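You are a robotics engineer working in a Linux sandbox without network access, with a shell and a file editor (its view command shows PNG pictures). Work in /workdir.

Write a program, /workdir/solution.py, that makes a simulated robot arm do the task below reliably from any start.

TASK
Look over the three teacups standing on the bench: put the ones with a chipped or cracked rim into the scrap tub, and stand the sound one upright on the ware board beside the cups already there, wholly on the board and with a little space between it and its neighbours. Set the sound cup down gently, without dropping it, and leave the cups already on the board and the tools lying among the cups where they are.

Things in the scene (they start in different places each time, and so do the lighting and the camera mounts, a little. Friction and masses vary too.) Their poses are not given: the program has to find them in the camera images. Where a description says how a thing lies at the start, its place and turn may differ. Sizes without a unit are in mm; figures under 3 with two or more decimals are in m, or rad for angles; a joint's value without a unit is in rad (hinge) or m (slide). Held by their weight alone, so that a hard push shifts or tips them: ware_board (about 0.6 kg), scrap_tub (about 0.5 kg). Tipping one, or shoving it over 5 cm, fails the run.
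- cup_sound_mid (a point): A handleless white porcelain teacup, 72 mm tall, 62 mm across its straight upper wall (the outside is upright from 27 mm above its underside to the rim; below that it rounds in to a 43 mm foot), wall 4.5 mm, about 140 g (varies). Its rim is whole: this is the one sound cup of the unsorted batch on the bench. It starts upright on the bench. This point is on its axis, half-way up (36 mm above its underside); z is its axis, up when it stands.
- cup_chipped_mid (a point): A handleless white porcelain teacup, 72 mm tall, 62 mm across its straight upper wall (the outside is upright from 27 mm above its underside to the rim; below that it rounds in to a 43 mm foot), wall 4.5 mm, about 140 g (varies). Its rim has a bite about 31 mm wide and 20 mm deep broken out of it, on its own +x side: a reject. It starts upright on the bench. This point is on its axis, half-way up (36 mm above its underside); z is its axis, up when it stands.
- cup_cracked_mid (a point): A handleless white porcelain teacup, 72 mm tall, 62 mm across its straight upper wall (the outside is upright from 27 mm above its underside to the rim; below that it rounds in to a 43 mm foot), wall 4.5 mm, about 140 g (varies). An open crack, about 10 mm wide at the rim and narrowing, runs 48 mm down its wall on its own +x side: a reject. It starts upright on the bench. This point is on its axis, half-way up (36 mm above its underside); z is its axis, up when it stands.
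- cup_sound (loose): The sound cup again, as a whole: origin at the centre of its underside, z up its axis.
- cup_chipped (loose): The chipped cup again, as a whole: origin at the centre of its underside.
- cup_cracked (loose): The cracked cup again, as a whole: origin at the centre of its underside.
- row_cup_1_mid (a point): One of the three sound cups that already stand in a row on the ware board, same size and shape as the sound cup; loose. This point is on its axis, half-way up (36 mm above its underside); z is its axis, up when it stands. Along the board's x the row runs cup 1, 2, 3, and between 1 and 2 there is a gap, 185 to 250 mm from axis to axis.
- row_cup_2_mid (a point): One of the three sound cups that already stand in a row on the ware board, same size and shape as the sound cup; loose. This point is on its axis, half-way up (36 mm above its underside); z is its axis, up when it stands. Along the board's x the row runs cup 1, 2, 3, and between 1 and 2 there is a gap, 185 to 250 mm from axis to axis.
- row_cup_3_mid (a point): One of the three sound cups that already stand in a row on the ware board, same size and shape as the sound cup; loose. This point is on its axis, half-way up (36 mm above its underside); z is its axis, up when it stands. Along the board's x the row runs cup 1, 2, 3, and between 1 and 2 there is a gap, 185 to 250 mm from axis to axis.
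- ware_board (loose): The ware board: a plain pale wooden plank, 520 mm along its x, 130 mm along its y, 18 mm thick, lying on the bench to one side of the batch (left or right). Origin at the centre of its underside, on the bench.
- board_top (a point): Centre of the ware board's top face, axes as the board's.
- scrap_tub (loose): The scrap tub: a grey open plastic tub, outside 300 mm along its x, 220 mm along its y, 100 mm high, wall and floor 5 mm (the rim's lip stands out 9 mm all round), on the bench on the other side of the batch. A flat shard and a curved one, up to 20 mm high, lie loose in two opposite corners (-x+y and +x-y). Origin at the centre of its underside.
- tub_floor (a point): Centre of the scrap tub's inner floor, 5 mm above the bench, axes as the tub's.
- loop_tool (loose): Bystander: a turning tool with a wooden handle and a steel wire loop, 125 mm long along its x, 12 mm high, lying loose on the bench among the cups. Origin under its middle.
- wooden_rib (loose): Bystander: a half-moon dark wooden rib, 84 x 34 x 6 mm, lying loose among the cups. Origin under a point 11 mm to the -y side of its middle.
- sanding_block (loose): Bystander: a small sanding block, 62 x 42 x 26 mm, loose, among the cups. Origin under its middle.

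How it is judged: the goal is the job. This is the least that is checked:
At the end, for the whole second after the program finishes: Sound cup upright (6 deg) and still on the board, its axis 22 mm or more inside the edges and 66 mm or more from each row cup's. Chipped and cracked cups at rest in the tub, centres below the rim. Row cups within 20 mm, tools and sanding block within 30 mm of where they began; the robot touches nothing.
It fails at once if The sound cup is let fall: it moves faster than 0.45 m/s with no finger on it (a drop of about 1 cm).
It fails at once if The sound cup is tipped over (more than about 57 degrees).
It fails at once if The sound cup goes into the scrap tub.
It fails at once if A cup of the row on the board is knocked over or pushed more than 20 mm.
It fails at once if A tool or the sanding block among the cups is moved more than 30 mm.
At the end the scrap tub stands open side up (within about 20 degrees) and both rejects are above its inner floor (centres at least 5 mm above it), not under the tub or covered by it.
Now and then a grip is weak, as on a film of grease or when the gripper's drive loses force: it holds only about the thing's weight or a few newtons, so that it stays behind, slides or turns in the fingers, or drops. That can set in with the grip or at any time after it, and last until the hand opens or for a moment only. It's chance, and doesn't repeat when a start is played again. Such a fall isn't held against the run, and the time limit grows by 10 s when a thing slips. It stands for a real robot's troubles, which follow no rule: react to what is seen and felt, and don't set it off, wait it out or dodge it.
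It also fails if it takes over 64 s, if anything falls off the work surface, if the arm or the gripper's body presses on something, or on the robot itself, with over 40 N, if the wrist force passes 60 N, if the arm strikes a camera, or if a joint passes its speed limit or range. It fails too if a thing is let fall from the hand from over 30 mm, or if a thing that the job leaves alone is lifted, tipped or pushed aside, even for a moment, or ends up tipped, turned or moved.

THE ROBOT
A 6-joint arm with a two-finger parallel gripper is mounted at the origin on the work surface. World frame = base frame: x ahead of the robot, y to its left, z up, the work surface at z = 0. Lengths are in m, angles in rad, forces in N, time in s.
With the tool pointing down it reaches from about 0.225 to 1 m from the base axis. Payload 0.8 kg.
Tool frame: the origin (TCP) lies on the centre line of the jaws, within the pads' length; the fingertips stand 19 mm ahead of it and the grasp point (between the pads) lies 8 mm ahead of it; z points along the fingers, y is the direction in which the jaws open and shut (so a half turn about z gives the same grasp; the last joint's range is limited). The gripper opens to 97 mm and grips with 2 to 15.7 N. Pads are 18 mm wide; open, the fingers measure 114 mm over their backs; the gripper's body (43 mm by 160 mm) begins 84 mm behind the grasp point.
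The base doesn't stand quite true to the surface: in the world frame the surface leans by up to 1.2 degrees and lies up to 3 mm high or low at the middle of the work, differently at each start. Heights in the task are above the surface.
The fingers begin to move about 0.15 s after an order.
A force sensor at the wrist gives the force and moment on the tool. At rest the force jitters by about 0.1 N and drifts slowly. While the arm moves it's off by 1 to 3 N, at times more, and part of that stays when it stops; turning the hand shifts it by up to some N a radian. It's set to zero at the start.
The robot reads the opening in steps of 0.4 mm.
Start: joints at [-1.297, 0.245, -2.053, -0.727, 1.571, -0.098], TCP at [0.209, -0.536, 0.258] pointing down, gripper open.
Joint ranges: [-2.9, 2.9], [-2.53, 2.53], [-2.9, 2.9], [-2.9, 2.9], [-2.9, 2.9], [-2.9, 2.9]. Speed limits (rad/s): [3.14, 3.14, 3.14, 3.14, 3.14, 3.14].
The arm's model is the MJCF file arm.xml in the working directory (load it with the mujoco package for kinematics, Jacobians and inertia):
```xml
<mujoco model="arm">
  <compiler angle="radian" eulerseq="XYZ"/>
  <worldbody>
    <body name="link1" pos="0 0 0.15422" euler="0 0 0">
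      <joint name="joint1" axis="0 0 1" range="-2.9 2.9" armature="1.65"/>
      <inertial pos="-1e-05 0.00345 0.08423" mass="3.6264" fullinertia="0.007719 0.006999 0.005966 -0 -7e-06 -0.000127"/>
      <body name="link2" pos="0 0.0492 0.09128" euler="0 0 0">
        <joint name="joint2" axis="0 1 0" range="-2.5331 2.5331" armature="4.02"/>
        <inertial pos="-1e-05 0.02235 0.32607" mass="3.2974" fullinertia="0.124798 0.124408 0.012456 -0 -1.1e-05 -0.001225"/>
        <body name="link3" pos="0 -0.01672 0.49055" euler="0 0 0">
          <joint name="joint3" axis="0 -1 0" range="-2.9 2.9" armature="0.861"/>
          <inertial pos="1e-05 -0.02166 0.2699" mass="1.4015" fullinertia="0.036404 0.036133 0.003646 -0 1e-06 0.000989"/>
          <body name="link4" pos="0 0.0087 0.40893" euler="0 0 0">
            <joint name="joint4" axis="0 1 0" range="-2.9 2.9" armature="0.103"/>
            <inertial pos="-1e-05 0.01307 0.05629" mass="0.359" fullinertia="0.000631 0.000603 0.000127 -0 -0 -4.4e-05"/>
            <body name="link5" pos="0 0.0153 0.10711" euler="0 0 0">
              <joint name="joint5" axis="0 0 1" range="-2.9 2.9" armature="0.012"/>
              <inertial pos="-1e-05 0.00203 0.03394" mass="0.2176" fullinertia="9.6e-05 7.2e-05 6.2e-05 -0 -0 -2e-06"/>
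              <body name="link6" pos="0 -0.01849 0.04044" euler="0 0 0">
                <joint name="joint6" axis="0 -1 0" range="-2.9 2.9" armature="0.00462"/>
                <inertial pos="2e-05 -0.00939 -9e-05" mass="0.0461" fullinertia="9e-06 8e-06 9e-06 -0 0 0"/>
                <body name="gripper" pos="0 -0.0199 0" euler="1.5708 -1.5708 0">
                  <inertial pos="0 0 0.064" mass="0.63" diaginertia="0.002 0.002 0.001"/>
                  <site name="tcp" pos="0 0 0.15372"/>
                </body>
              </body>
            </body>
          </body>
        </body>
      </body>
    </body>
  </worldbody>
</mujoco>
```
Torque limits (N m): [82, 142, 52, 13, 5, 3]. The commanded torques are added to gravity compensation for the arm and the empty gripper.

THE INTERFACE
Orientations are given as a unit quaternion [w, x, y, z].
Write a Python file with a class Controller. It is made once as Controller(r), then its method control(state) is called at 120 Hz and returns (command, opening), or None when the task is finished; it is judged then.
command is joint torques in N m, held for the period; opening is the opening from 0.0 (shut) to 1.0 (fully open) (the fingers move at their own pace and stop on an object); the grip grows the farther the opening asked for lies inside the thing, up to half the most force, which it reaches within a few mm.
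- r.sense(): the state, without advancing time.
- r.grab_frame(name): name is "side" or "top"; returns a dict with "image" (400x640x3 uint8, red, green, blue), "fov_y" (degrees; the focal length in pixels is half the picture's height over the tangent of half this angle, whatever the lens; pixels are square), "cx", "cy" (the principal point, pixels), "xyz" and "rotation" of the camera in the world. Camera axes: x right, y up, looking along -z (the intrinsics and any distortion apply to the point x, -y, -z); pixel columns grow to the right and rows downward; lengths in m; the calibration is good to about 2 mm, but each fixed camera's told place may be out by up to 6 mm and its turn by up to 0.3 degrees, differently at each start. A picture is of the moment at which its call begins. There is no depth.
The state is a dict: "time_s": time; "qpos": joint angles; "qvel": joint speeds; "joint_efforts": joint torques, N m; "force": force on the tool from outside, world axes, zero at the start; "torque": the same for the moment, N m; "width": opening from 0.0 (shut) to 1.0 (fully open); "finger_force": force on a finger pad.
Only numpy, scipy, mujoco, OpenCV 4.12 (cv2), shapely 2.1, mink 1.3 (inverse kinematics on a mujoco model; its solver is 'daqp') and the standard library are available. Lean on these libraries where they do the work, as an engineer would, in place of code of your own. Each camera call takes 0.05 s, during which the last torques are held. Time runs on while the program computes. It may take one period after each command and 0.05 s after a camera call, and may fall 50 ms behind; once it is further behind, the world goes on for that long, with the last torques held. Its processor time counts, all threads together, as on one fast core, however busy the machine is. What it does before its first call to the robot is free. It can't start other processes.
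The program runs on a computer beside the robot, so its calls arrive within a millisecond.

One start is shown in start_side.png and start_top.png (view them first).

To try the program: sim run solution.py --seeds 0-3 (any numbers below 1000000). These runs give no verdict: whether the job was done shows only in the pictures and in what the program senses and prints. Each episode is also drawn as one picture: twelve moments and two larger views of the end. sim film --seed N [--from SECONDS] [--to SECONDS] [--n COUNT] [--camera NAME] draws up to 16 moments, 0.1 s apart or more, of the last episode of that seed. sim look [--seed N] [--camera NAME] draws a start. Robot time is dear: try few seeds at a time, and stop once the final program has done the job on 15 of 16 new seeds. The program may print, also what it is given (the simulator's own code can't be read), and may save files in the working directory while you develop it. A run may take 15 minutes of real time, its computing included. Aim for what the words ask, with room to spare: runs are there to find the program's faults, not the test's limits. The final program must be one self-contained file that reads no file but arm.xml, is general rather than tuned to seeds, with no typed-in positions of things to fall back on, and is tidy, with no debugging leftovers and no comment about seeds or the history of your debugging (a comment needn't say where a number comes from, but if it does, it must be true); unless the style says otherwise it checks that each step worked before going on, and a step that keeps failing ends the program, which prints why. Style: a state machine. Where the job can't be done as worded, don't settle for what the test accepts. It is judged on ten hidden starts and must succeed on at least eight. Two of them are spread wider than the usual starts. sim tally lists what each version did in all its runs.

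View /workdir/start_side.png

View /workdir/start_top.png

```bash
cd /workdir; ls -la; cat arm.xml; sim --help; nproc; python -V
```

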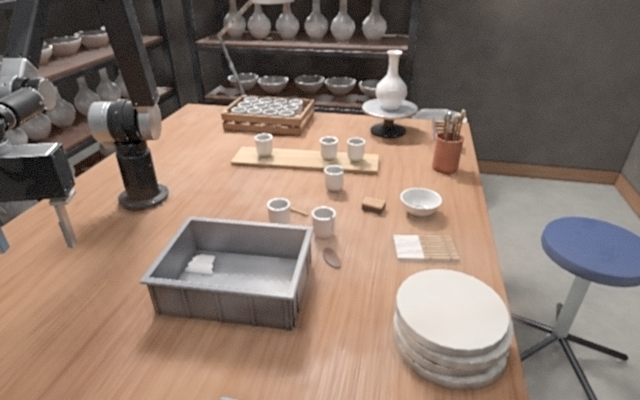

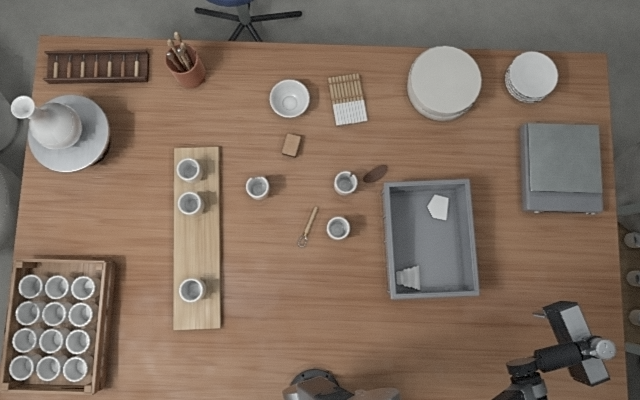

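```text
total 712
drwxr-xr-x  3 agent agent   4096 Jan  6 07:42 .
drwxr-xr-x 23 root  root    4096 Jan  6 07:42 ..
-rw-r--r--  1 agent agent   2066 Jan  1  1970 arm.xml
drwxr-xr-x  2 agent agent   4096 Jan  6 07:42 pics
-rw-r--r--  1 agent agent 356148 Jan  1  1970 start_side.png
-rw-r--r--  1 agent agent 354985 Jan  1  1970 start_top.png
<mujoco model="arm">
  <compiler angle="radian" eulerseq="XYZ"/>
  <worldbody>
    <body name="link1" pos="0 0 0.15422" euler="0 0 0">
      <joint name="joint1" axis="0 0 1" range="-2.9 2.9" armature="1.65"/>
      <inertial pos="-1e-05 0.00345 0.08423" mass="3.6264" fullinertia="0.007719 0.006999 0.005966 -0 -7e-06 -0.000127"/>
      <body name="link2" pos="0 0.0492 0.09128" euler="0 0 0">
        <joint name="joint2" axis="0 1 0" range="-2.5331 2.5331" armature="4.02"/>
        <inertial pos="-1e-05 0.02235 0.32607" mass="3.2974" fullinertia="0.124798 0.124408 0.012456 -0 -1.1e-05 -0.001225"/>
        <body name="link3" pos="0 -0.01672 0.49055" euler="0 0 0">
          <joint name="joint3" axis="0 -1 0" range="-2.9 2.9" armature="0.861"/>
          <inertial pos="1e-05 -0.02166 0.2699" mass="1.4015" fullinertia="0.036404 0.036133 0.003646 -0 1e-06 0.000989"/>
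          <body name="link4" pos="0 0.0087 0.40893" euler="0 0 0">
            <joint name="joint4" axis="0 1 0" range="-2.9 2.9" armature="0.103"/>
            <inertial pos="-1e-05 0.01307 0.05629" mass="0.359" fullinertia="0.000631 0.000603 0.000127 -0 -0 -4.4e-05"/>
            <body name="link5" pos="0 0.0153 0.10711" euler="0 0 0">
              <joint name="joint5" axis="0 0 1" range="-2.9 2.9" armature="0.012"/>
              <inertial pos="-1e-05 0.00203 0.03394" mass="0.2176" fullinertia="9.6e-05 7.2e-05 6.2e-05 -0 -0 -2e-06"/>
              <body name="link6" pos="0 -0.01849 0.04044" euler="0 0 0">
                <joint name="joint6" axis="0 -1 0" range="-2.9 2.9" armature="0.00462"/>
                <inertial pos="2e-05 -0.00939 -9e-05" mass="0.0461" fullinertia="9e-06 8e-06 9e-06 -0 0 0"/>
                <body name="gripper" pos="0 -0.0199 0" euler="1.5708 -1.5708 0">
                  <inertial pos="0 0 0.064" mass="0.63" diaginertia="0.002 0.002 0.001"/>
                  <site name="tcp" pos="0 0 0.15372"/>
                </body>
              </body>
            </body>
          </body>
        </body>
      </body>
    </body>
  </worldbody>
</mujoco>usage: sim [-h] {run,look,film,tally} ...

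positional arguments:
  {run,look,film,tally}

options:
  -h, --help            show this help message and exit
4
Python 3.13.15
```

```bash
cd /workdir; for c in run look film tally; do sim $c --help; done; sim look --seed 1; ls pics; sim tally
```

```bash
cd /workdir; python -c "
import cv2
a=cv2.imread('start_top.png');b=cv2.imread('start_side.png')
a=cv2.resize(a[130:270,160:400],None,fx=5,fy=5,interpolation=cv2.INTER_CUBIC)
b=cv2.resize(b[120:260,200:440],None,fx=5,fy=5,interpolation=cv2.INTER_CUBIC)
cv2.imwrite('z.png',cv2.vconcat([a,b]))"
```

View /workdir/z.png

```text
usage: sim run [-h] [--seeds SEEDS] [--film] program

positional arguments:
  program

options:
  -h, --help     show this help message and exit
  --seeds SEEDS
  --film
usage: sim look [-h] [--seed SEED] [--camera CAMERA]

options:
  -h, --help       show this help message and exit
  --seed SEED
  --camera CAMERA
usage: sim film [-h] [--seed SEED] [--from START] [--to STOP] [--n N]
                [--camera CAMERA]

options:
  -h, --help       show this help message and exit
  --seed SEED
  --from START
  --to STOP
  --n N
  --camera CAMERA
usage: sim tally [-h] [program]

positional arguments:
  program

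options:
  -h, --help  show this help message and exit
picture: /workdir/pics/look_1.png
look_1.png
no runs yet
```

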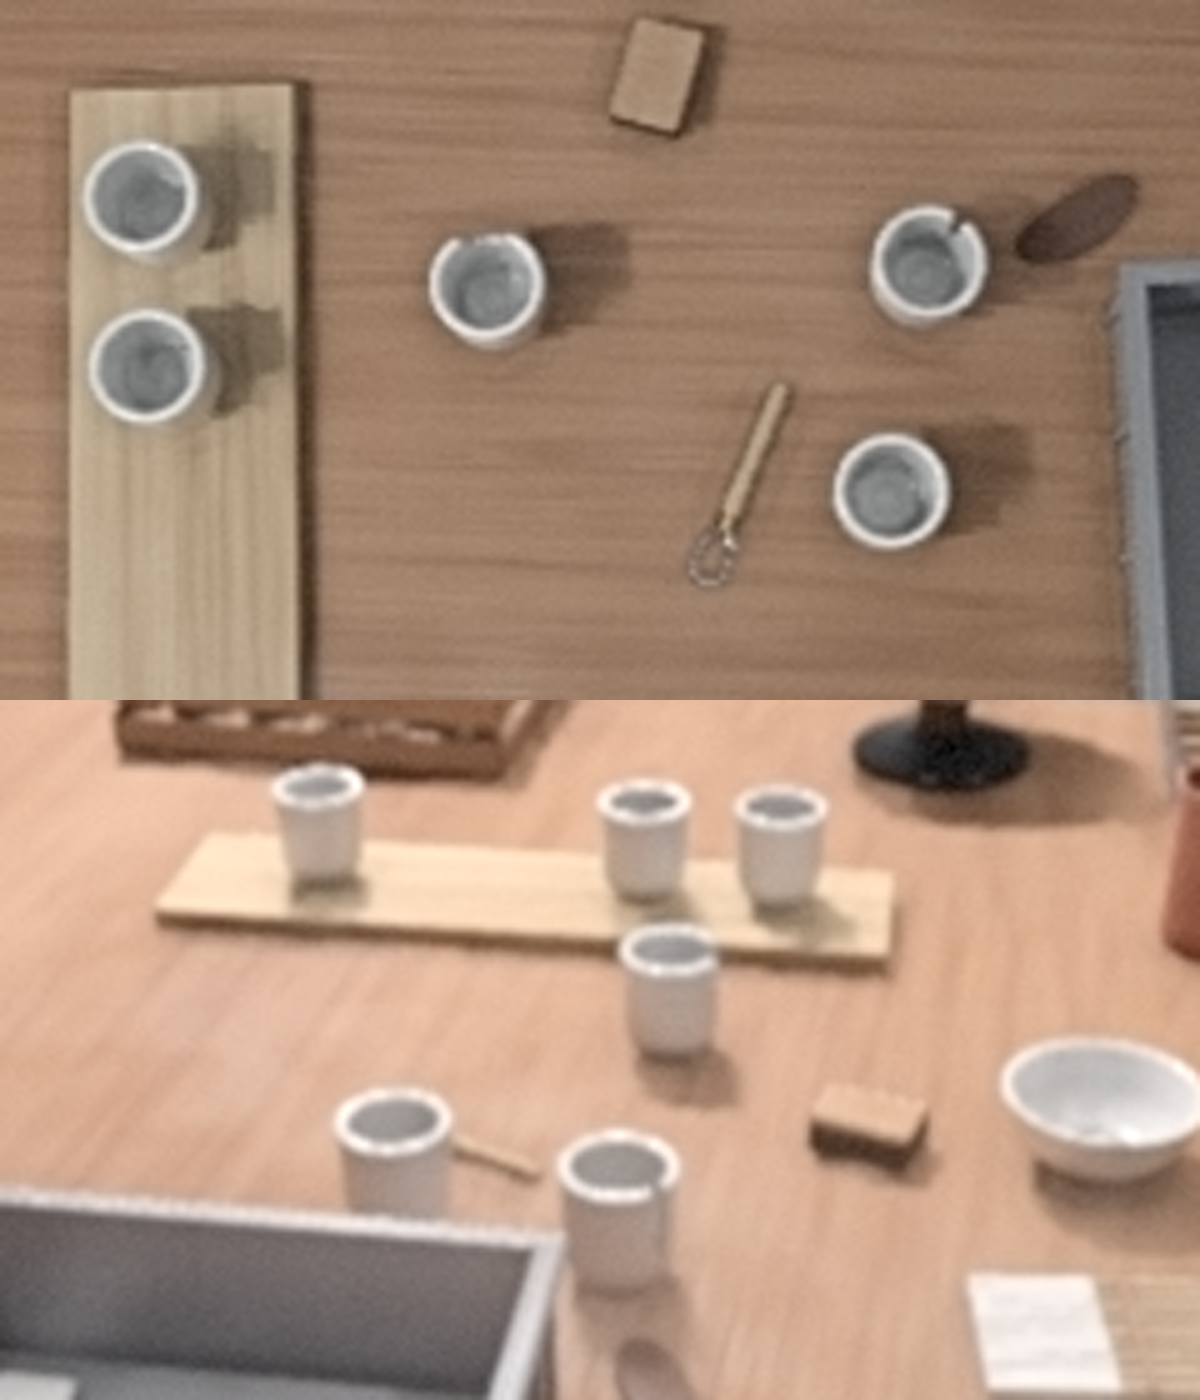

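```bash
cd /workdir; mkdir -p data; cat > cap.py <<'E'
import pickle,time,numpy as np
class Controller:
    def __init__(s,r):
        s.r=r; s.n=0; s.out={'top':[], 'side':[]}
    def control(s,st):
        if s.n==0:
            print(st)
            for i in range(3):
                for c in ('top','side'): s.out[c].append(s.r.grab_frame(c))
            print(s.r.sense())
            for c in ('top','side'): print({k:v for k,v in s.out[c][0].items() if k!='image'})
            pickle.dump(s.out,open('data/cap_%d.pkl'%time.time_ns(),'wb'))
        s.n+=1
        return None
E
time sim run cap.py --seeds 0-3; ls data pics
```

View /workdir/pics/look_1.png

```text
seed 0: ran (1.6 s)
  peaks (forces smoothed over 0.04 s; joint_speed as a share of its limit): {'wrist_N': 0.04, 'joint_speed': 0.0}
  printed:
    {'time_s': 0.0, 'qpos': array([-1.29740286,  0.24578735, -2.05321679, -0.7261775 ,  1.57080134,
           -0.09841864]), 'qvel': array([ 0.0015326 , -0.00088571, -0.00309398, -0.00127933, -0.00254966,
           -0.00010122]), 'joint_efforts': array([-5.50880016e-02, -1.34698050e+01,  8.05271874e+00, -1.50254318e+00,
           -3.93557957e-03,  5.57082808e-03]), 'force': array([0., 0., 0.]), 'torque': array([-8.24672118e-05, -1.16034002e-03,  7.01901743e-04]), 'finger_force': 0.0, 'width': 0.9991714995857498}
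    {'time_s': 0.3, 'qpos': array([-1.29739653,  0.24580755, -2.05322184, -0.72618156,  1.57081514,
           -0.09840161]), 'qvel': array([-0.0005972 ,  0.00140921, -0.00059483, -0.0020013 , -0.00152999,
            0.00192205]), 'joint_efforts': array([-6.52571351e-02, -1.35471889e+01,  8.10752397e+00, -1.49331589e+00,
           -3.13452641e-03,  1.97023600e-03]), 'force': array([-0.10610389, -0.00020633, -0.0171924 ]), 'torque': array([-0.0101464 , -0.00626501,  0.00022501]), 'finger_force': 0.0, 'width': 0.9991714995857498}
    {'fov_y': 44.02649673719432, 'cx': 317.7345613765544, 'cy': 197.4135682285785, 'xyz': array([ 0.34249912, -0.01895987,  1.4193895 ]), 'rotation': array([-0.70217615, -0.05734748,  0.05077424,  0.70787138])}
    {'fov_y': 51.909305405182835, 'cx': 312.27534498053205, 'cy': 199.94592607862432, 'xyz': array([ 0.80395662, -0.95377362,  0.64114718]), 'rotation': array([0.85958165, 0.49354914, 0.06096084, 0.11752624])}
seed 1: ran (1.6 s)
  peaks (forces smoothed over 0.04 s; joint_speed as a share of its limit): {'wrist_N': 0.03, 'joint_speed': 0.0}
  printed:
    {'time_s': 0.0, 'qpos': array([-1.29741301,  0.2457998 , -2.05322602, -0.72618773,  1.57078892,
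           -0.09839572]), 'qvel': array([-0.00057532,  0.00059945, -0.00264373, -0.00014281,  0.00331301,
            0.00255821]), 'joint_efforts': array([ 2.31602502e-01, -1.36051434e+01,  8.01283617e+00, -1.49622809e+00,
            2.25645341e-02,  1.29132872e-02]), 'force': array([0., 0., 0.]), 'torque': array([0.013449  , 0.00896548, 0.00506773]), 'finger_force': 0.0, 'width': 0.9991714995857498}
    {'time_s': 0.3, 'qpos': array([-1.29741848,  0.24578881, -2.05323315, -0.72618357,  1.57079124,
           -0.09839841]), 'qvel': array([-0.00133428, -0.00098531, -0.00054172, -0.00073545,  0.00092353,
            0.00225561]), 'joint_efforts': array([ 2.32462037e-01, -1.36428702e+01,  8.03380397e+00, -1.48623058e+00,
           -1.16273123e-02,  1.30761077e-03]), 'force': array([-0.10058412, -0.10361692, -0.01403847]), 'torque': array([ 0.00638981,  0.00231949, -0.00383807]), 'finger_force': 0.0, 'width': 0.9991714995857498}
    {'fov_y': 44.02649673719432, 'cx': 317.7345613765544, 'cy': 197.4135682285785, 'xyz': array([0.3483517 , 0.00899208, 1.44118863]), 'rotation': array([-0.69810043, -0.05150799,  0.05024725,  0.71237485])}
    {'fov_y': 51.909305405182835, 'cx': 312.27534498053205, 'cy': 199.94592607862432, 'xyz': array([ 0.81426781, -0.93152133,  0.66011842]), 'rotation': array([0.867398  , 0.48173822, 0.07767132, 0.09755088])}
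seed 2: ran (1.6 s)
  peaks (forces smoothed over 0.04 s; joint_speed as a share of its limit): {'wrist_N': 0.04, 'joint_speed': 0.0}
  printed:
    {'time_s': 0.0, 'qpos': array([-1.29737804,  0.24579457, -2.05322465, -0.7261799 ,  1.57079857,
           -0.09838896]), 'qvel': array([-0.00095517, -0.00130297,  0.00189484,  0.00108512,  0.00183543,
           -0.00234219]), 'joint_efforts': array([-1.21874637e-01, -1.34741197e+01,  8.06243446e+00, -1.50295689e+00,
           -5.30237152e-03, -1.00009898e-02]), 'force': array([0., 0., 0.]), 'torque': array([-0.00020646,  0.00195385,  0.00147338]), 'finger_force': 0.0, 'width': 0.9991714995857498}
    {'time_s': 0.3, 'qpos': array([-1.29740537,  0.24579338, -2.05323184, -0.72618239,  1.57080337,
           -0.09839996]), 'qvel': array([ 0.00051309, -0.00059326,  0.00106215, -0.00048468, -0.00073875,
           -0.00077885]), 'joint_efforts': array([ -0.14292415, -13.5232393 ,   8.10342781,  -1.49244522,
             0.03945112,  -0.03080025]), 'force': array([ 0.05252182, -0.15917727, -0.0300076 ]), 'torque': array([ 1.51458438e-02,  4.65187017e-05, -4.88241583e-03]), 'finger_force': 0.0, 'width': 0.9991714995857498}
    {'fov_y': 44.02649673719432, 'cx': 317.7345613765544, 'cy': 197.4135682285785, 'xyz': array([0.33085503, 0.00435108, 1.44198316]), 'rotation': array([ 0.71013282,  0.05400422, -0.05971223, -0.69944933])}
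    {'fov_y': 51.909305405182835, 'cx': 312.27534498053205, 'cy': 199.94592607862432, 'xyz': array([ 0.79719295, -0.93773546,  0.67265028]), 'rotation': array([0.86952505, 0.47640478, 0.05381658, 0.11861048])}
seed 3: ran (1.6 s)
  peaks (forces smoothed over 0.04 s; joint_speed as a share of its limit): {'wrist_N': 0.04, 'joint_speed': 0.0}
  printed:
    {'time_s': 0.0, 'qpos': array([-1.29737702,  0.24580058, -2.0532309 , -0.72617921,  1.57083047,
           -0.09840032]), 'qvel': array([-0.00145661,  0.00158535,  0.00029064,  0.00169162, -0.00060945,
           -0.00161965]), 'joint_efforts': array([-2.79111048e-01, -1.36892933e+01,  7.98399874e+00, -1.48213771e+00,
           -6.69836977e-03, -1.93757127e-03]), 'force': array([0., 0., 0.]), 'torque': array([-0.01058765,  0.00165832,  0.00807123]), 'finger_force': 0.0, 'width': 0.9991714995857498}
    {'time_s': 0.3, 'qpos': array([-1.29738474,  0.24578432, -2.0532269 , -0.72618706,  1.57081185,
           -0.09841661]), 'qvel': array([-2.44151793e-03, -1.97928852e-03,  6.60245618e-05,  2.29588423e-03,
            1.80397297e-04,  1.07739463e-03]), 'joint_efforts': array([-2.59298118e-01, -1.37234052e+01,  8.02006205e+00, -1.48719396e+00,
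           -4.16480677e-03, -1.01064300e-02]), 'force': array([-0.08514914,  0.03478585, -0.04329015]), 'torque': array([-0.01147034, -0.01206863,  0.00184841]), 'finger_force': 0.0, 'width': 0.9991714995857498}
    {'fov_y': 44.02649673719432, 'cx': 317.7345613765544, 'cy': 197.4135682285785, 'xyz': array([ 3.20355610e-01, -7.25552529e-04,  1.43757191e+00]), 'rotation': array([ 0.71299144,  0.05774149, -0.04932511, -0.69704818])}
    {'fov_y': 51.909305405182835, 'cx': 312.27534498053205, 'cy': 199.94592607862432, 'xyz': array([ 0.77041595, -0.9264522 ,  0.64681075]), 'rotation': array([0.86361854, 0.48643677, 0.05235376, 0.12166086])}
4 run
data:
cap_1799221447652976624.pkl
cap_1799221448839754578.pkl
cap_1799221449111585040.pkl
cap_1799221450626394797.pkl

pics:
look_1.png

real	0m9.763s
user	0m0.052s
sys	0m0.012s
```

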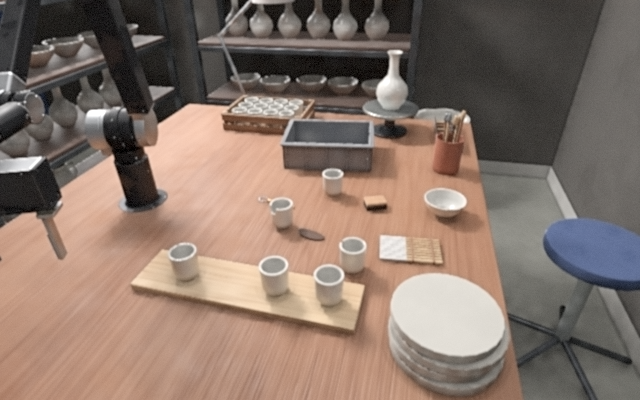

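```bash
cd /workdir; cat > cap.py <<'E'
import pickle,time,numpy as np
class Controller:
    def __init__(s,r):
        s.r=r
    def control(s,st):
        out={'top':[], 'side':[]}
        for i in range(3):
            for c in ('top','side'): out[c].append(s.r.grab_frame(c))
        n='data/cap_%d.pkl'%time.time_ns(); print(n)
        pickle.dump(out,open(n,'wb'))
        return None
E
sim run cap.py --seeds 4-23 > log; python - <<'E'
import re,os,glob,pickle,cv2,numpy as np
t=open('log').read()
for s,f in re.findall(r'seed (\d+):.*?(data/cap_\d+.pkl)',t,re.S): os.rename(f,f'data/s{s}.pkl')
for f in glob.glob('data/cap_*'):
    x=pickle.load(open(f,'rb'))['top'][0]['xyz'][0]
    s=int(np.argmin(abs(np.array([.342499,.348352,.330855,.320356])-x))); os.rename(f,f'data/s{s}.pkl')
for k in range(2):
    ims=[pickle.load(open(f'data/s{s}.pkl','rb'))['top'][0]['image'][:,:,::-1] for s in range(12*k,12*k+12)]
    cv2.imwrite(f'm{k}.png',np.vstack([np.hstack(ims[i:i+3]) for i in range(0,12,3)]))
E
ls data
```

View /workdir/m0.png

View /workdir/m1.png

```text
s0.pkl
s1.pkl
s10.pkl
s11.pkl
s12.pkl
s13.pkl
s14.pkl
s15.pkl
s16.pkl
s17.pkl
s18.pkl
s19.pkl
s2.pkl
s20.pkl
s21.pkl
s22.pkl
s23.pkl
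s3.pkl
s4.pkl
s5.pkl
s6.pkl
s7.pkl
s8.pkl
s9.pkl
```

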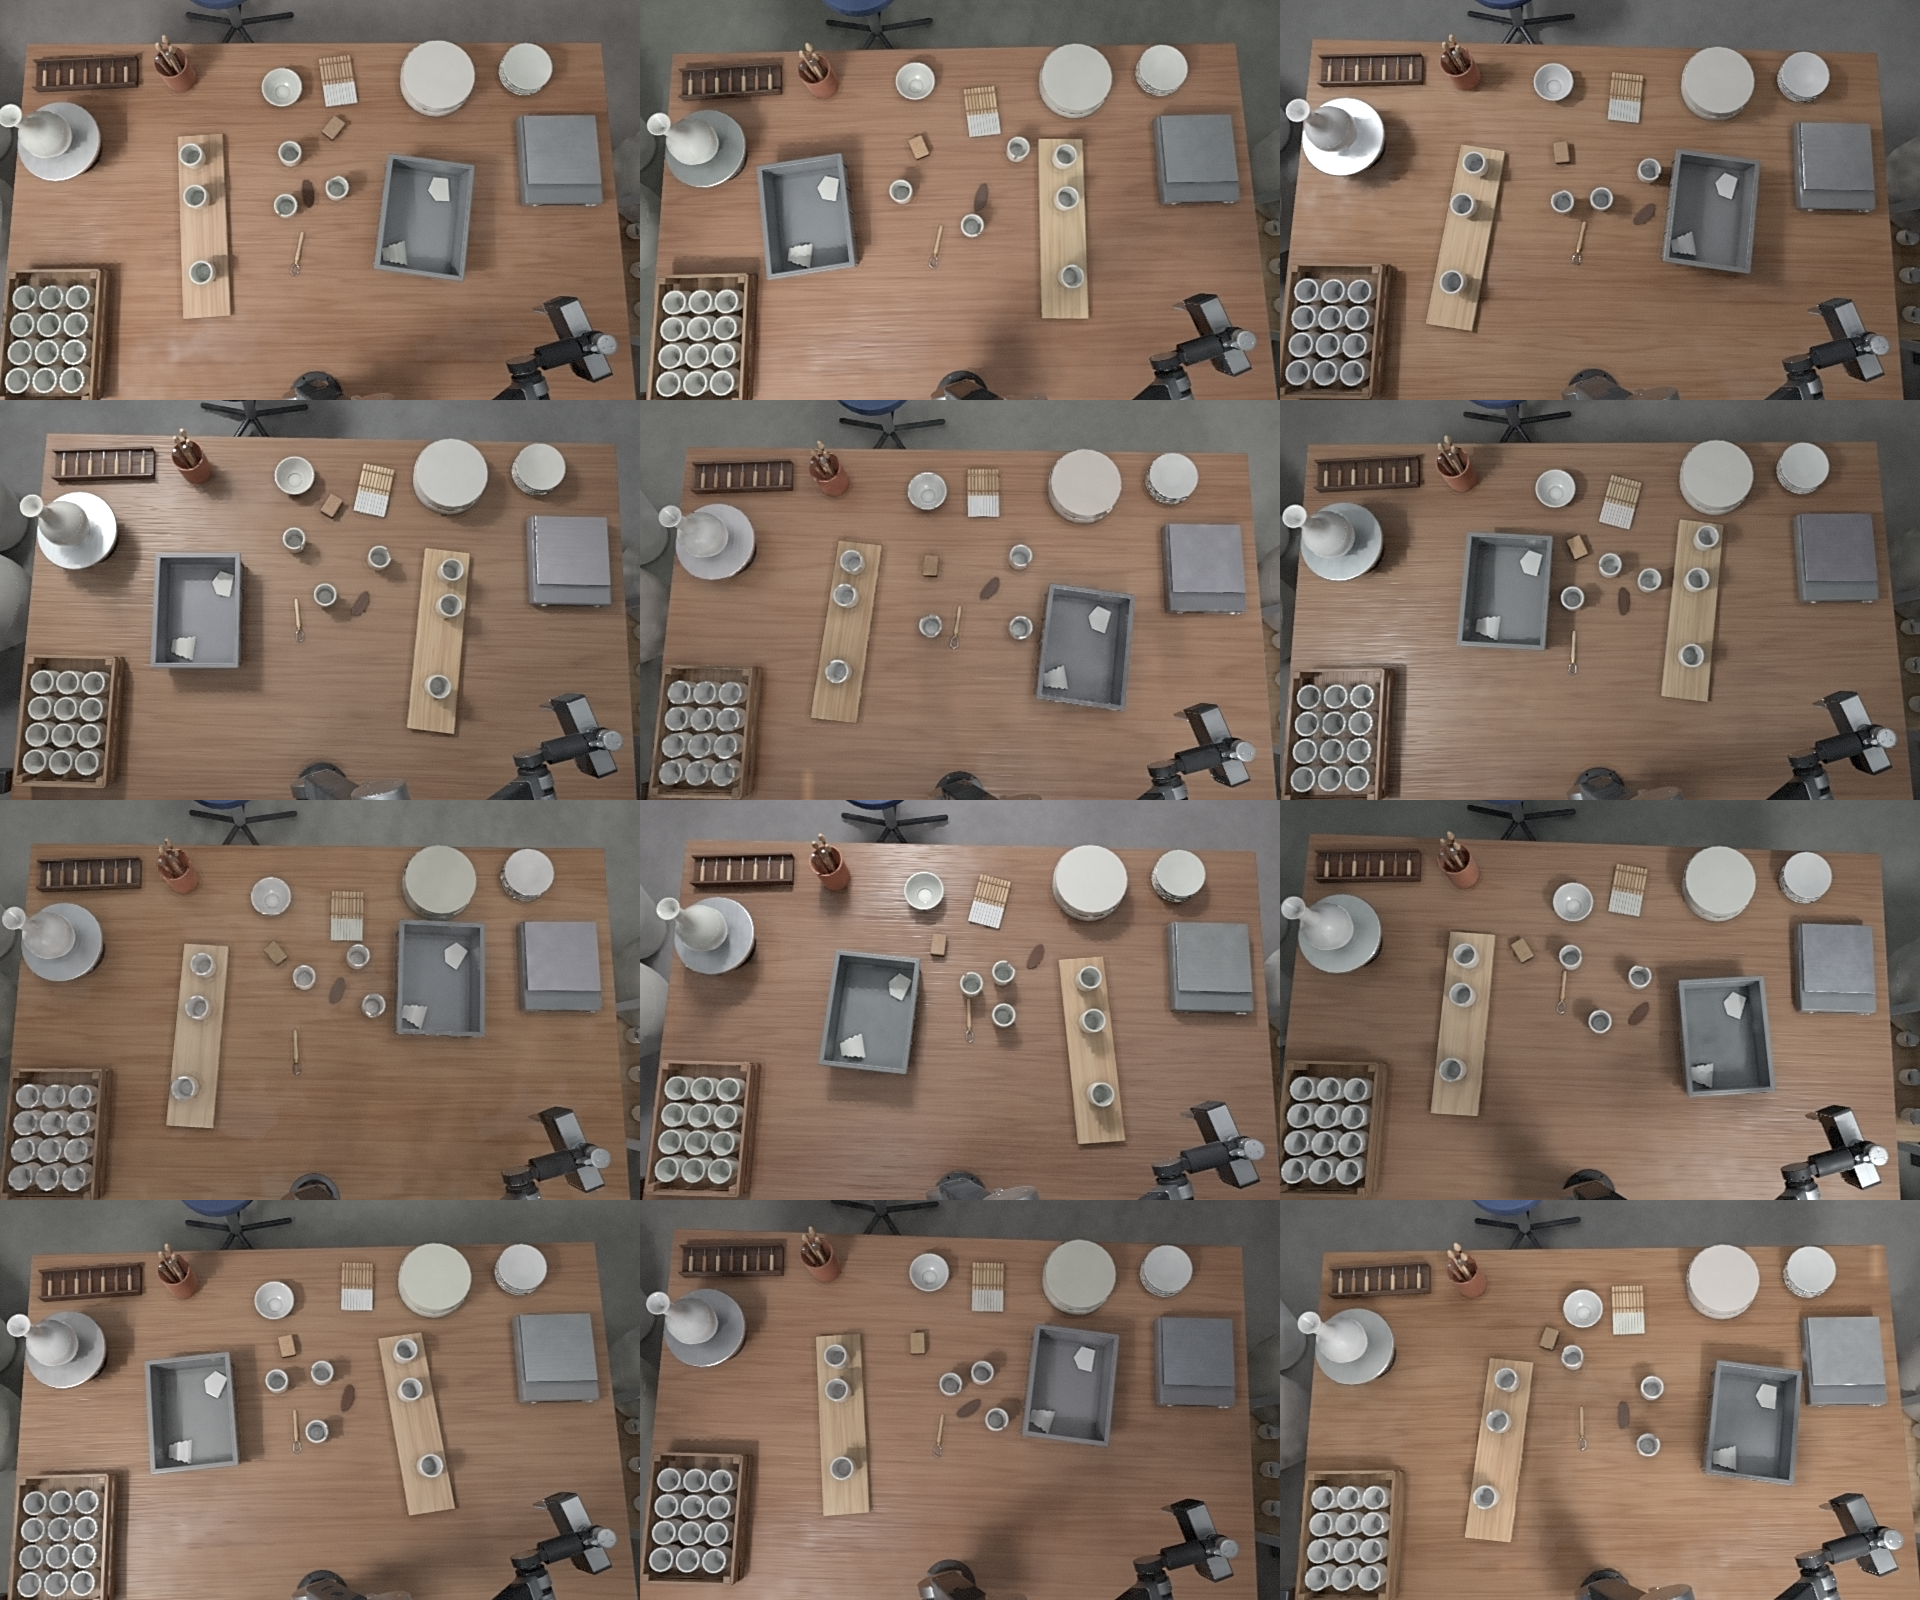

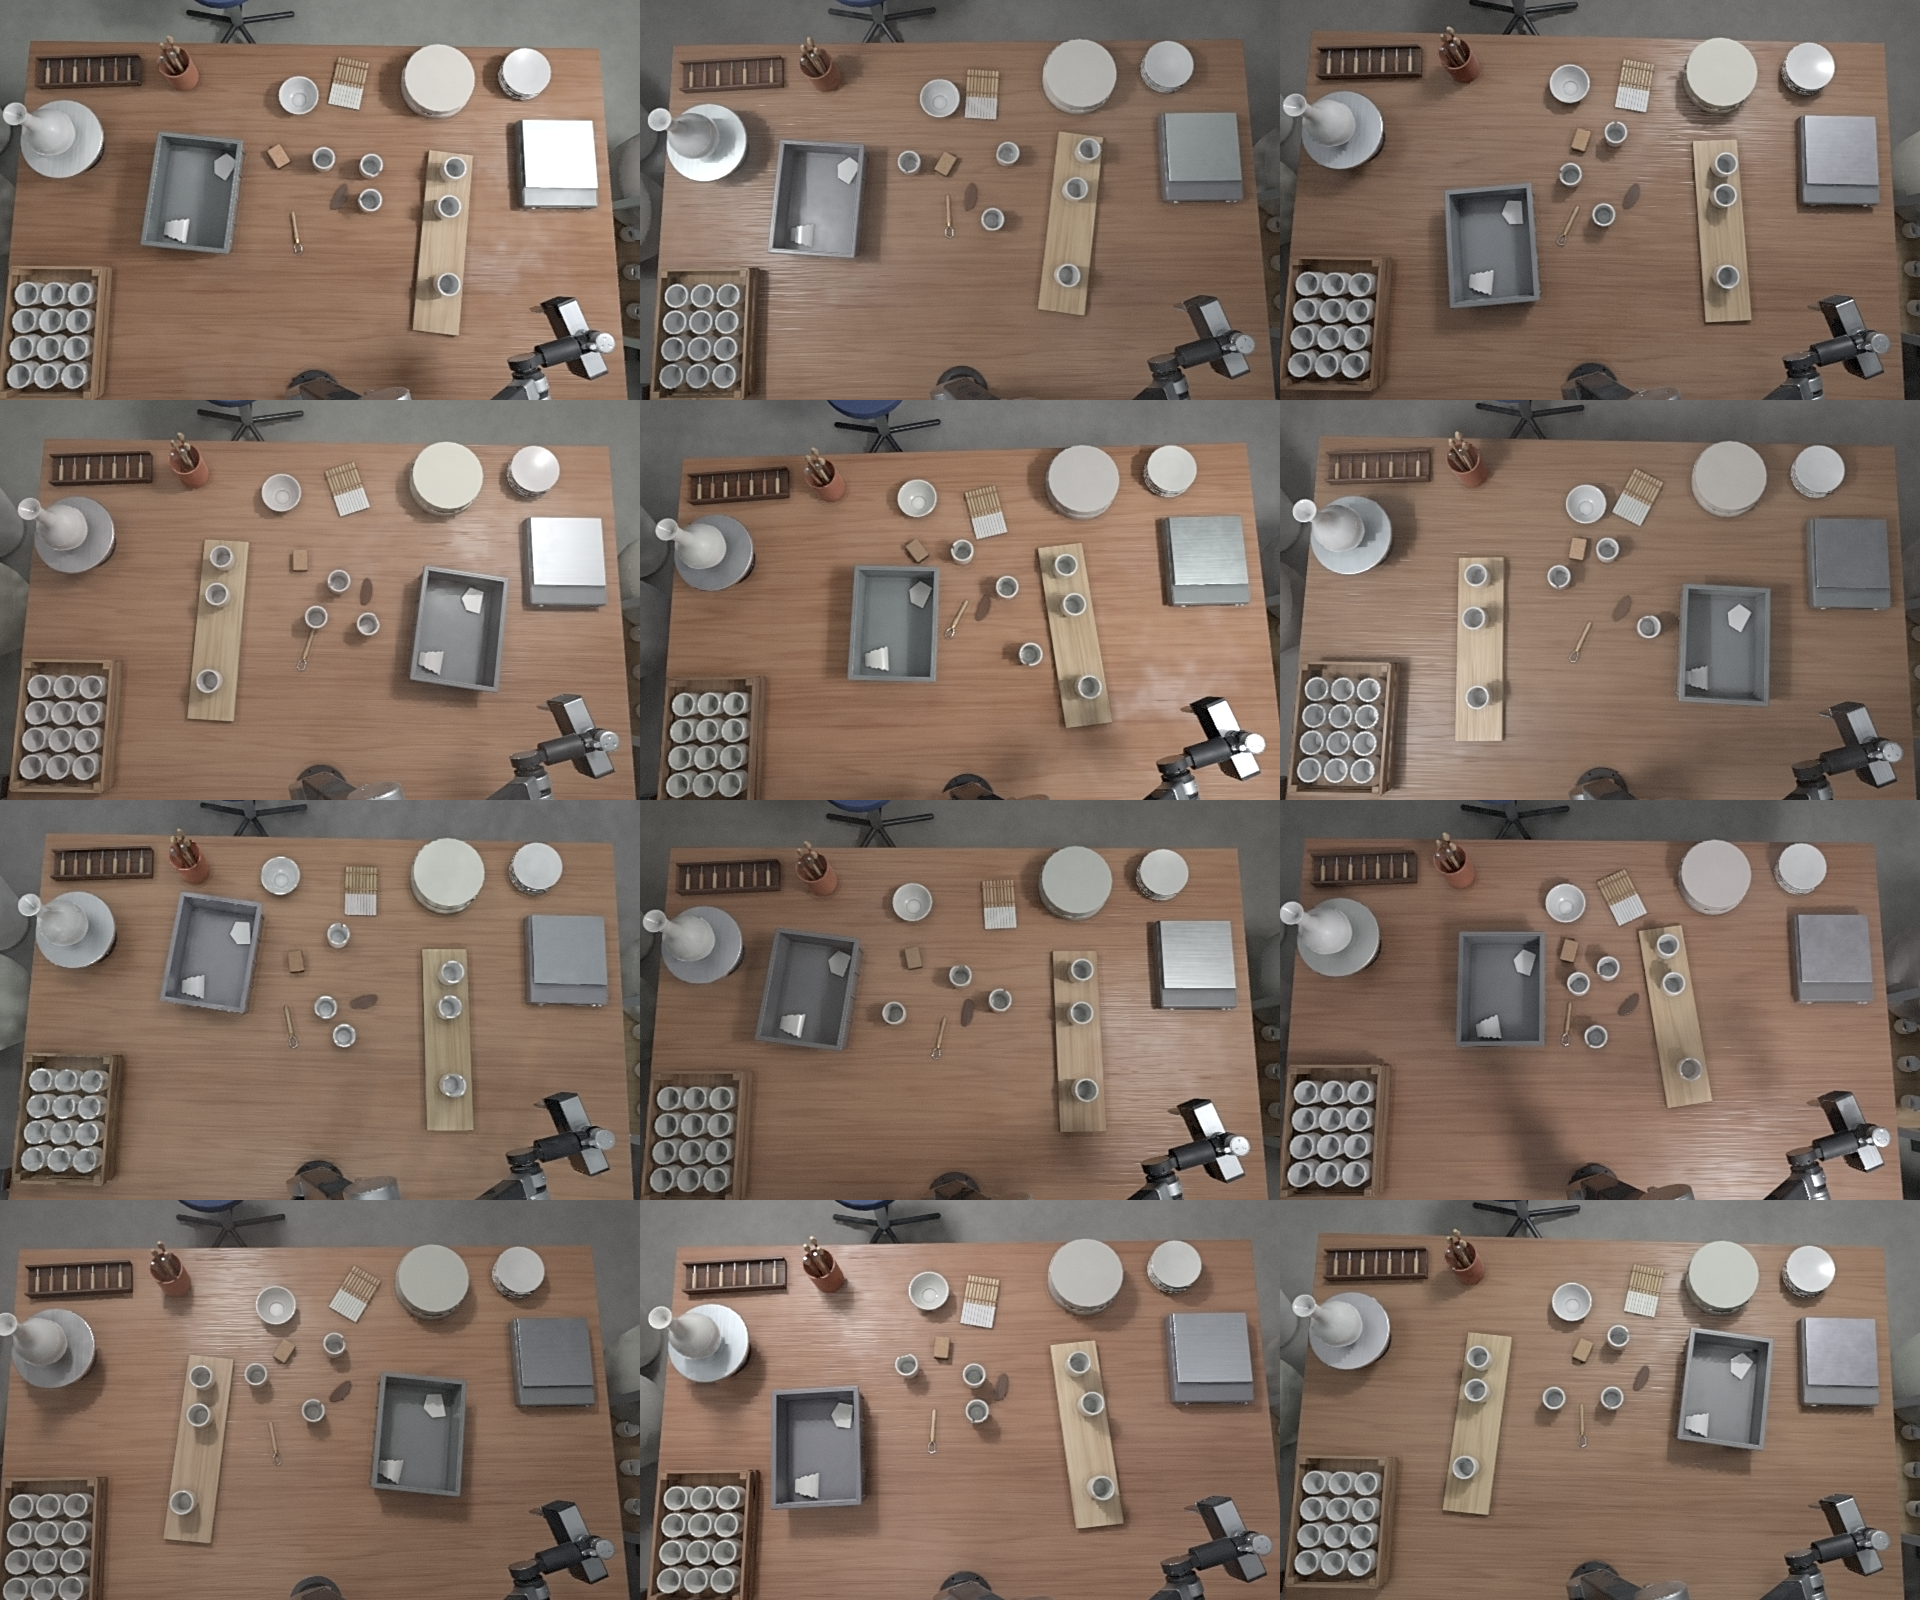

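```bash
cd /workdir; cat > p0.py <<'E'
import pickle,cv2,numpy as np
from scipy.spatial.transform import Rotation as Rot
from scipy import ndimage as ni
class View:
    def __init__(s,frames):
        f=frames[0]
        s.im=np.mean([g['image'] for g in frames],0).astype(np.float32)
        s.f=200/np.tan(np.radians(f['fov_y'])/2); s.c=np.array([f['cx'],f['cy']]); s.p=np.array(f['xyz'])
        s.R=Rot.from_quat(f['rotation'],scalar_first=True).as_matrix()*[1,-1,-1]
    def proj(s,P):
        c=(P-s.p)@s.R
        return c[...,:2]/c[...,2:]*s.f+s.c
    def sample(s,P,im=None):
        uv=s.proj(P).astype(np.float32)
        return cv2.remap(s.im if im is None else im,uv,None,cv2.INTER_CUBIC,borderMode=cv2.BORDER_REPLICATE)
def grid(x0,x1,y0,y1,z,st):
    X,Y=np.meshgrid(np.arange(x0,x1,st),np.arange(y0,y1,st),indexing='ij')
    return np.dstack([X,Y,np.full_like(X,z)])
def load(s):
    d=pickle.load(open(f'data/s{s}.pkl','rb')); return View(d['top']),View(d['side'])
def cands(v):
    G=grid(.1,.95,-.55,.55,.072,.002)
    w=v.sample(G).min(2)
    w=np.log(w+10)
    r=np.hypot(*np.mgrid[-22:23,-22:23])*2
    def ring(a,b):
        k=((r>=a)&(r<=b)).astype(np.float32); return cv2.filter2D(w,-1,k/k.sum())
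    m=ring(26.5,31)
    sc=np.minimum(m-ring(16,22),m-ring(35,40))
    pk=(sc==ni.maximum_filter(sc,25))
    ij=np.argwhere(pk); o=np.argsort(-sc[pk])[:9]
    return [(G[i,j,:2],sc[i,j]) for i,j in ij[o]]
if __name__=='__main__':
  rows=[]
  for s in range(24):
    t,sd=load(s); c=cands(t)
    print(s,' '.join('(%.2f %.2f %.2f)'%(*p,q) for p,q in c))
    c=[p for p,q in c[:6]]; c.sort(key=lambda p:abs(p[1]))
    rows.append(np.hstack([t.sample(grid(p[0]-.045,p[0]+.0449,p[1]-.045,p[1]+.0449,.072,.0005))[::-1,::-1] for p in c[:3]]))
  im=np.vstack([np.hstack(rows[i:i+3]) for i in range(0,24,3)])
  cv2.imwrite('z.png',im[:,:,::-1])
E
python p0.py; python -c "
import pickle,numpy as np
d=pickle.load(open('data/s0.pkl','rb'))['top']
print((d[0]['image'].astype(float)-d[1]['image']).std(), d[0]['xyz'],d[1]['xyz'])"
```

View /workdir/z.png

```text
0 (0.68 0.07 0.53) (0.53 0.08 0.51) (0.68 0.35 0.47) (0.58 -0.06 0.44) (0.56 0.33 0.39) (0.35 0.31 0.37) (0.95 0.38 0.30) (0.92 0.53 0.23) (0.95 0.41 0.17)
1 (0.47 -0.03 0.49) (0.57 0.17 0.45) (0.32 -0.30 0.36) (0.54 -0.30 0.34) (0.69 -0.16 0.30) (0.66 -0.30 0.30) (0.93 0.42 0.24) (0.90 0.46 0.21) (0.93 0.39 0.19)
2 (0.55 -0.01 0.60) (0.54 0.10 0.54) (0.64 -0.15 0.46) (0.53 0.38 0.42) (0.32 0.39 0.40) (0.65 0.35 0.34) (0.92 0.52 0.23) (0.94 0.38 0.22) (0.28 0.35 0.20)
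3 (0.54 0.00 0.56) (0.70 0.09 0.53) (0.65 -0.15 0.48) (0.29 -0.31 0.44) (0.52 -0.35 0.41) (0.62 -0.36 0.40) (0.95 0.38 0.31) (0.91 0.51 0.19) (0.87 0.41 0.15)
4 (0.47 -0.16 0.32) (0.34 0.34 0.31) (0.56 0.33 0.30) (0.67 -0.16 0.27) (0.65 0.32 0.25) (0.47 0.09 0.23) (0.95 0.41 0.21) (0.95 0.38 0.20) (0.90 0.51 0.18)
5 (0.54 0.07 0.62) (0.38 -0.26 0.51) (0.59 -0.28 0.46) (0.71 -0.31 0.42) (0.63 -0.04 0.42) (0.59 -0.15 0.36) (0.93 0.40 0.35) (0.69 0.15 0.19) (0.92 0.45 0.18)
6 (0.52 0.33 0.31) (0.65 0.32 0.30) (0.61 0.03 0.29) (0.68 -0.12 0.26) (0.30 0.35 0.25) (0.54 -0.16 0.24) (0.90 0.51 0.24) (0.95 0.42 0.18) (0.95 0.39 0.18)
7 (0.50 -0.11 0.63) (0.49 -0.36 0.51) (0.59 -0.02 0.50) (0.30 -0.37 0.49) (0.62 -0.11 0.47) (0.61 -0.35 0.42) (0.95 0.39 0.27) (0.91 0.52 0.25) (0.87 0.41 0.19)
8 (0.48 -0.02 0.68) (0.66 0.07 0.49) (0.61 -0.13 0.48) (0.95 0.38 0.44) (0.95 0.41 0.39) (0.66 0.36 0.35) (0.34 0.38 0.35) (0.55 0.37 0.35) (0.91 0.51 0.31)
9 (0.46 0.01 0.55) (0.61 0.12 0.50) (0.36 -0.30 0.49) (0.58 -0.26 0.44) (0.69 -0.25 0.43) (0.63 -0.01 0.43) (0.95 0.38 0.33) (0.91 0.51 0.17) (0.66 0.28 0.16)
10 (0.47 -0.12 0.57) (0.60 -0.08 0.51) (0.57 0.01 0.48) (0.64 0.34 0.43) (0.54 0.33 0.41) (0.33 0.31 0.40) (0.95 0.41 0.36) (0.95 0.38 0.32) (0.91 0.45 0.21)
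11 (0.41 -0.12 0.42) (0.57 -0.14 0.41) (0.27 0.32 0.38) (0.60 0.28 0.34) (0.66 0.09 0.33) (0.48 0.30 0.31) (0.89 0.51 0.20) (0.93 0.38 0.19) (0.91 0.42 0.19)
12 (0.54 -0.15 0.55) (0.66 -0.02 0.51) (0.64 -0.15 0.49) (0.31 -0.36 0.42) (0.53 -0.37 0.40) (0.95 0.38 0.38) (0.64 -0.39 0.36) (0.95 0.41 0.24) (0.92 0.42 0.24)
13 (0.49 -0.09 0.48) (0.33 -0.29 0.44) (0.65 0.15 0.44) (0.57 -0.32 0.39) (0.68 -0.36 0.38) (0.67 -0.14 0.30) (0.95 0.38 0.19) (0.91 0.52 0.15) (0.54 0.55 0.15)
14 (0.48 -0.02 0.68) (0.54 -0.36 0.61) (0.59 0.08 0.57) (0.72 -0.05 0.52) (0.32 -0.36 0.50) (0.63 -0.36 0.43) (0.90 0.52 0.27) (0.27 0.18 0.19) (0.92 0.42 0.19)
15 (0.48 0.02 0.53) (0.58 -0.04 0.44) (0.30 0.32 0.44) (0.54 0.30 0.42) (0.46 -0.12 0.41) (0.65 0.30 0.39) (0.91 0.52 0.22) (0.92 0.42 0.17) (0.95 0.39 0.16)
16 (0.59 -0.13 0.52) (0.40 -0.19 0.51) (0.69 -0.01 0.48) (0.30 -0.34 0.44) (0.64 -0.30 0.43) (0.53 -0.31 0.43) (0.95 0.38 0.35) (0.90 0.51 0.24) (0.91 0.41 0.21)
17 (0.59 0.13 0.47) (0.46 -0.12 0.46) (0.67 0.00 0.44) (0.59 0.37 0.35) (0.47 0.37 0.33) (0.26 0.35 0.32) (0.95 0.39 0.21) (0.95 0.43 0.15) (0.61 0.32 0.14)
18 (0.42 -0.06 0.41) (0.50 -0.01 0.31) (0.61 -0.36 0.29) (0.51 -0.35 0.28) (0.91 0.52 0.22) (0.71 -0.04 0.21) (0.30 -0.36 0.18) (0.91 0.42 0.15) (0.94 0.38 0.12)
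19 (0.52 0.17 0.53) (0.55 -0.12 0.52) (0.64 -0.35 0.49) (0.31 -0.35 0.45) (0.62 -0.01 0.43) (0.52 -0.35 0.43) (0.95 0.38 0.38) (0.95 0.42 0.22) (0.91 0.52 0.21)
20 (0.43 -0.01 0.66) (0.58 0.04 0.51) (0.62 -0.04 0.48) (0.58 -0.23 0.47) (0.69 -0.22 0.47) (0.95 0.38 0.29) (0.34 -0.27 0.26) (0.90 0.53 0.20) (0.90 0.44 0.19)
21 (0.52 0.32 0.50) (0.53 0.01 0.49) (0.64 0.16 0.48) (0.72 -0.06 0.46) (0.29 0.36 0.44) (0.63 0.32 0.34) (0.91 0.52 0.22) (0.34 -0.18 0.18) (0.32 -0.36 0.17)
22 (0.61 -0.03 0.55) (0.51 -0.04 0.53) (0.53 -0.35 0.49) (0.64 0.16 0.46) (0.30 -0.37 0.38) (0.64 -0.32 0.30) (0.95 0.38 0.20) (0.91 0.51 0.16) (0.55 0.32 0.13)
23 (0.53 0.12 0.58) (0.71 -0.06 0.56) (0.53 -0.04 0.55) (0.55 0.34 0.46) (0.64 0.34 0.46) (0.33 0.36 0.45) (0.95 0.37 0.28) (0.91 0.51 0.27) (0.91 0.54 0.21)
2.6659856147320777 [ 0.34249912 -0.01895987  1.4193895 ] [ 0.34249912 -0.01895987  1.4193895 ]
[ WARN:0@3.517] global loadsave.cpp:1063 imwrite_ Unsupported depth image for selected encoder is fallbacked to CV_8U.
```

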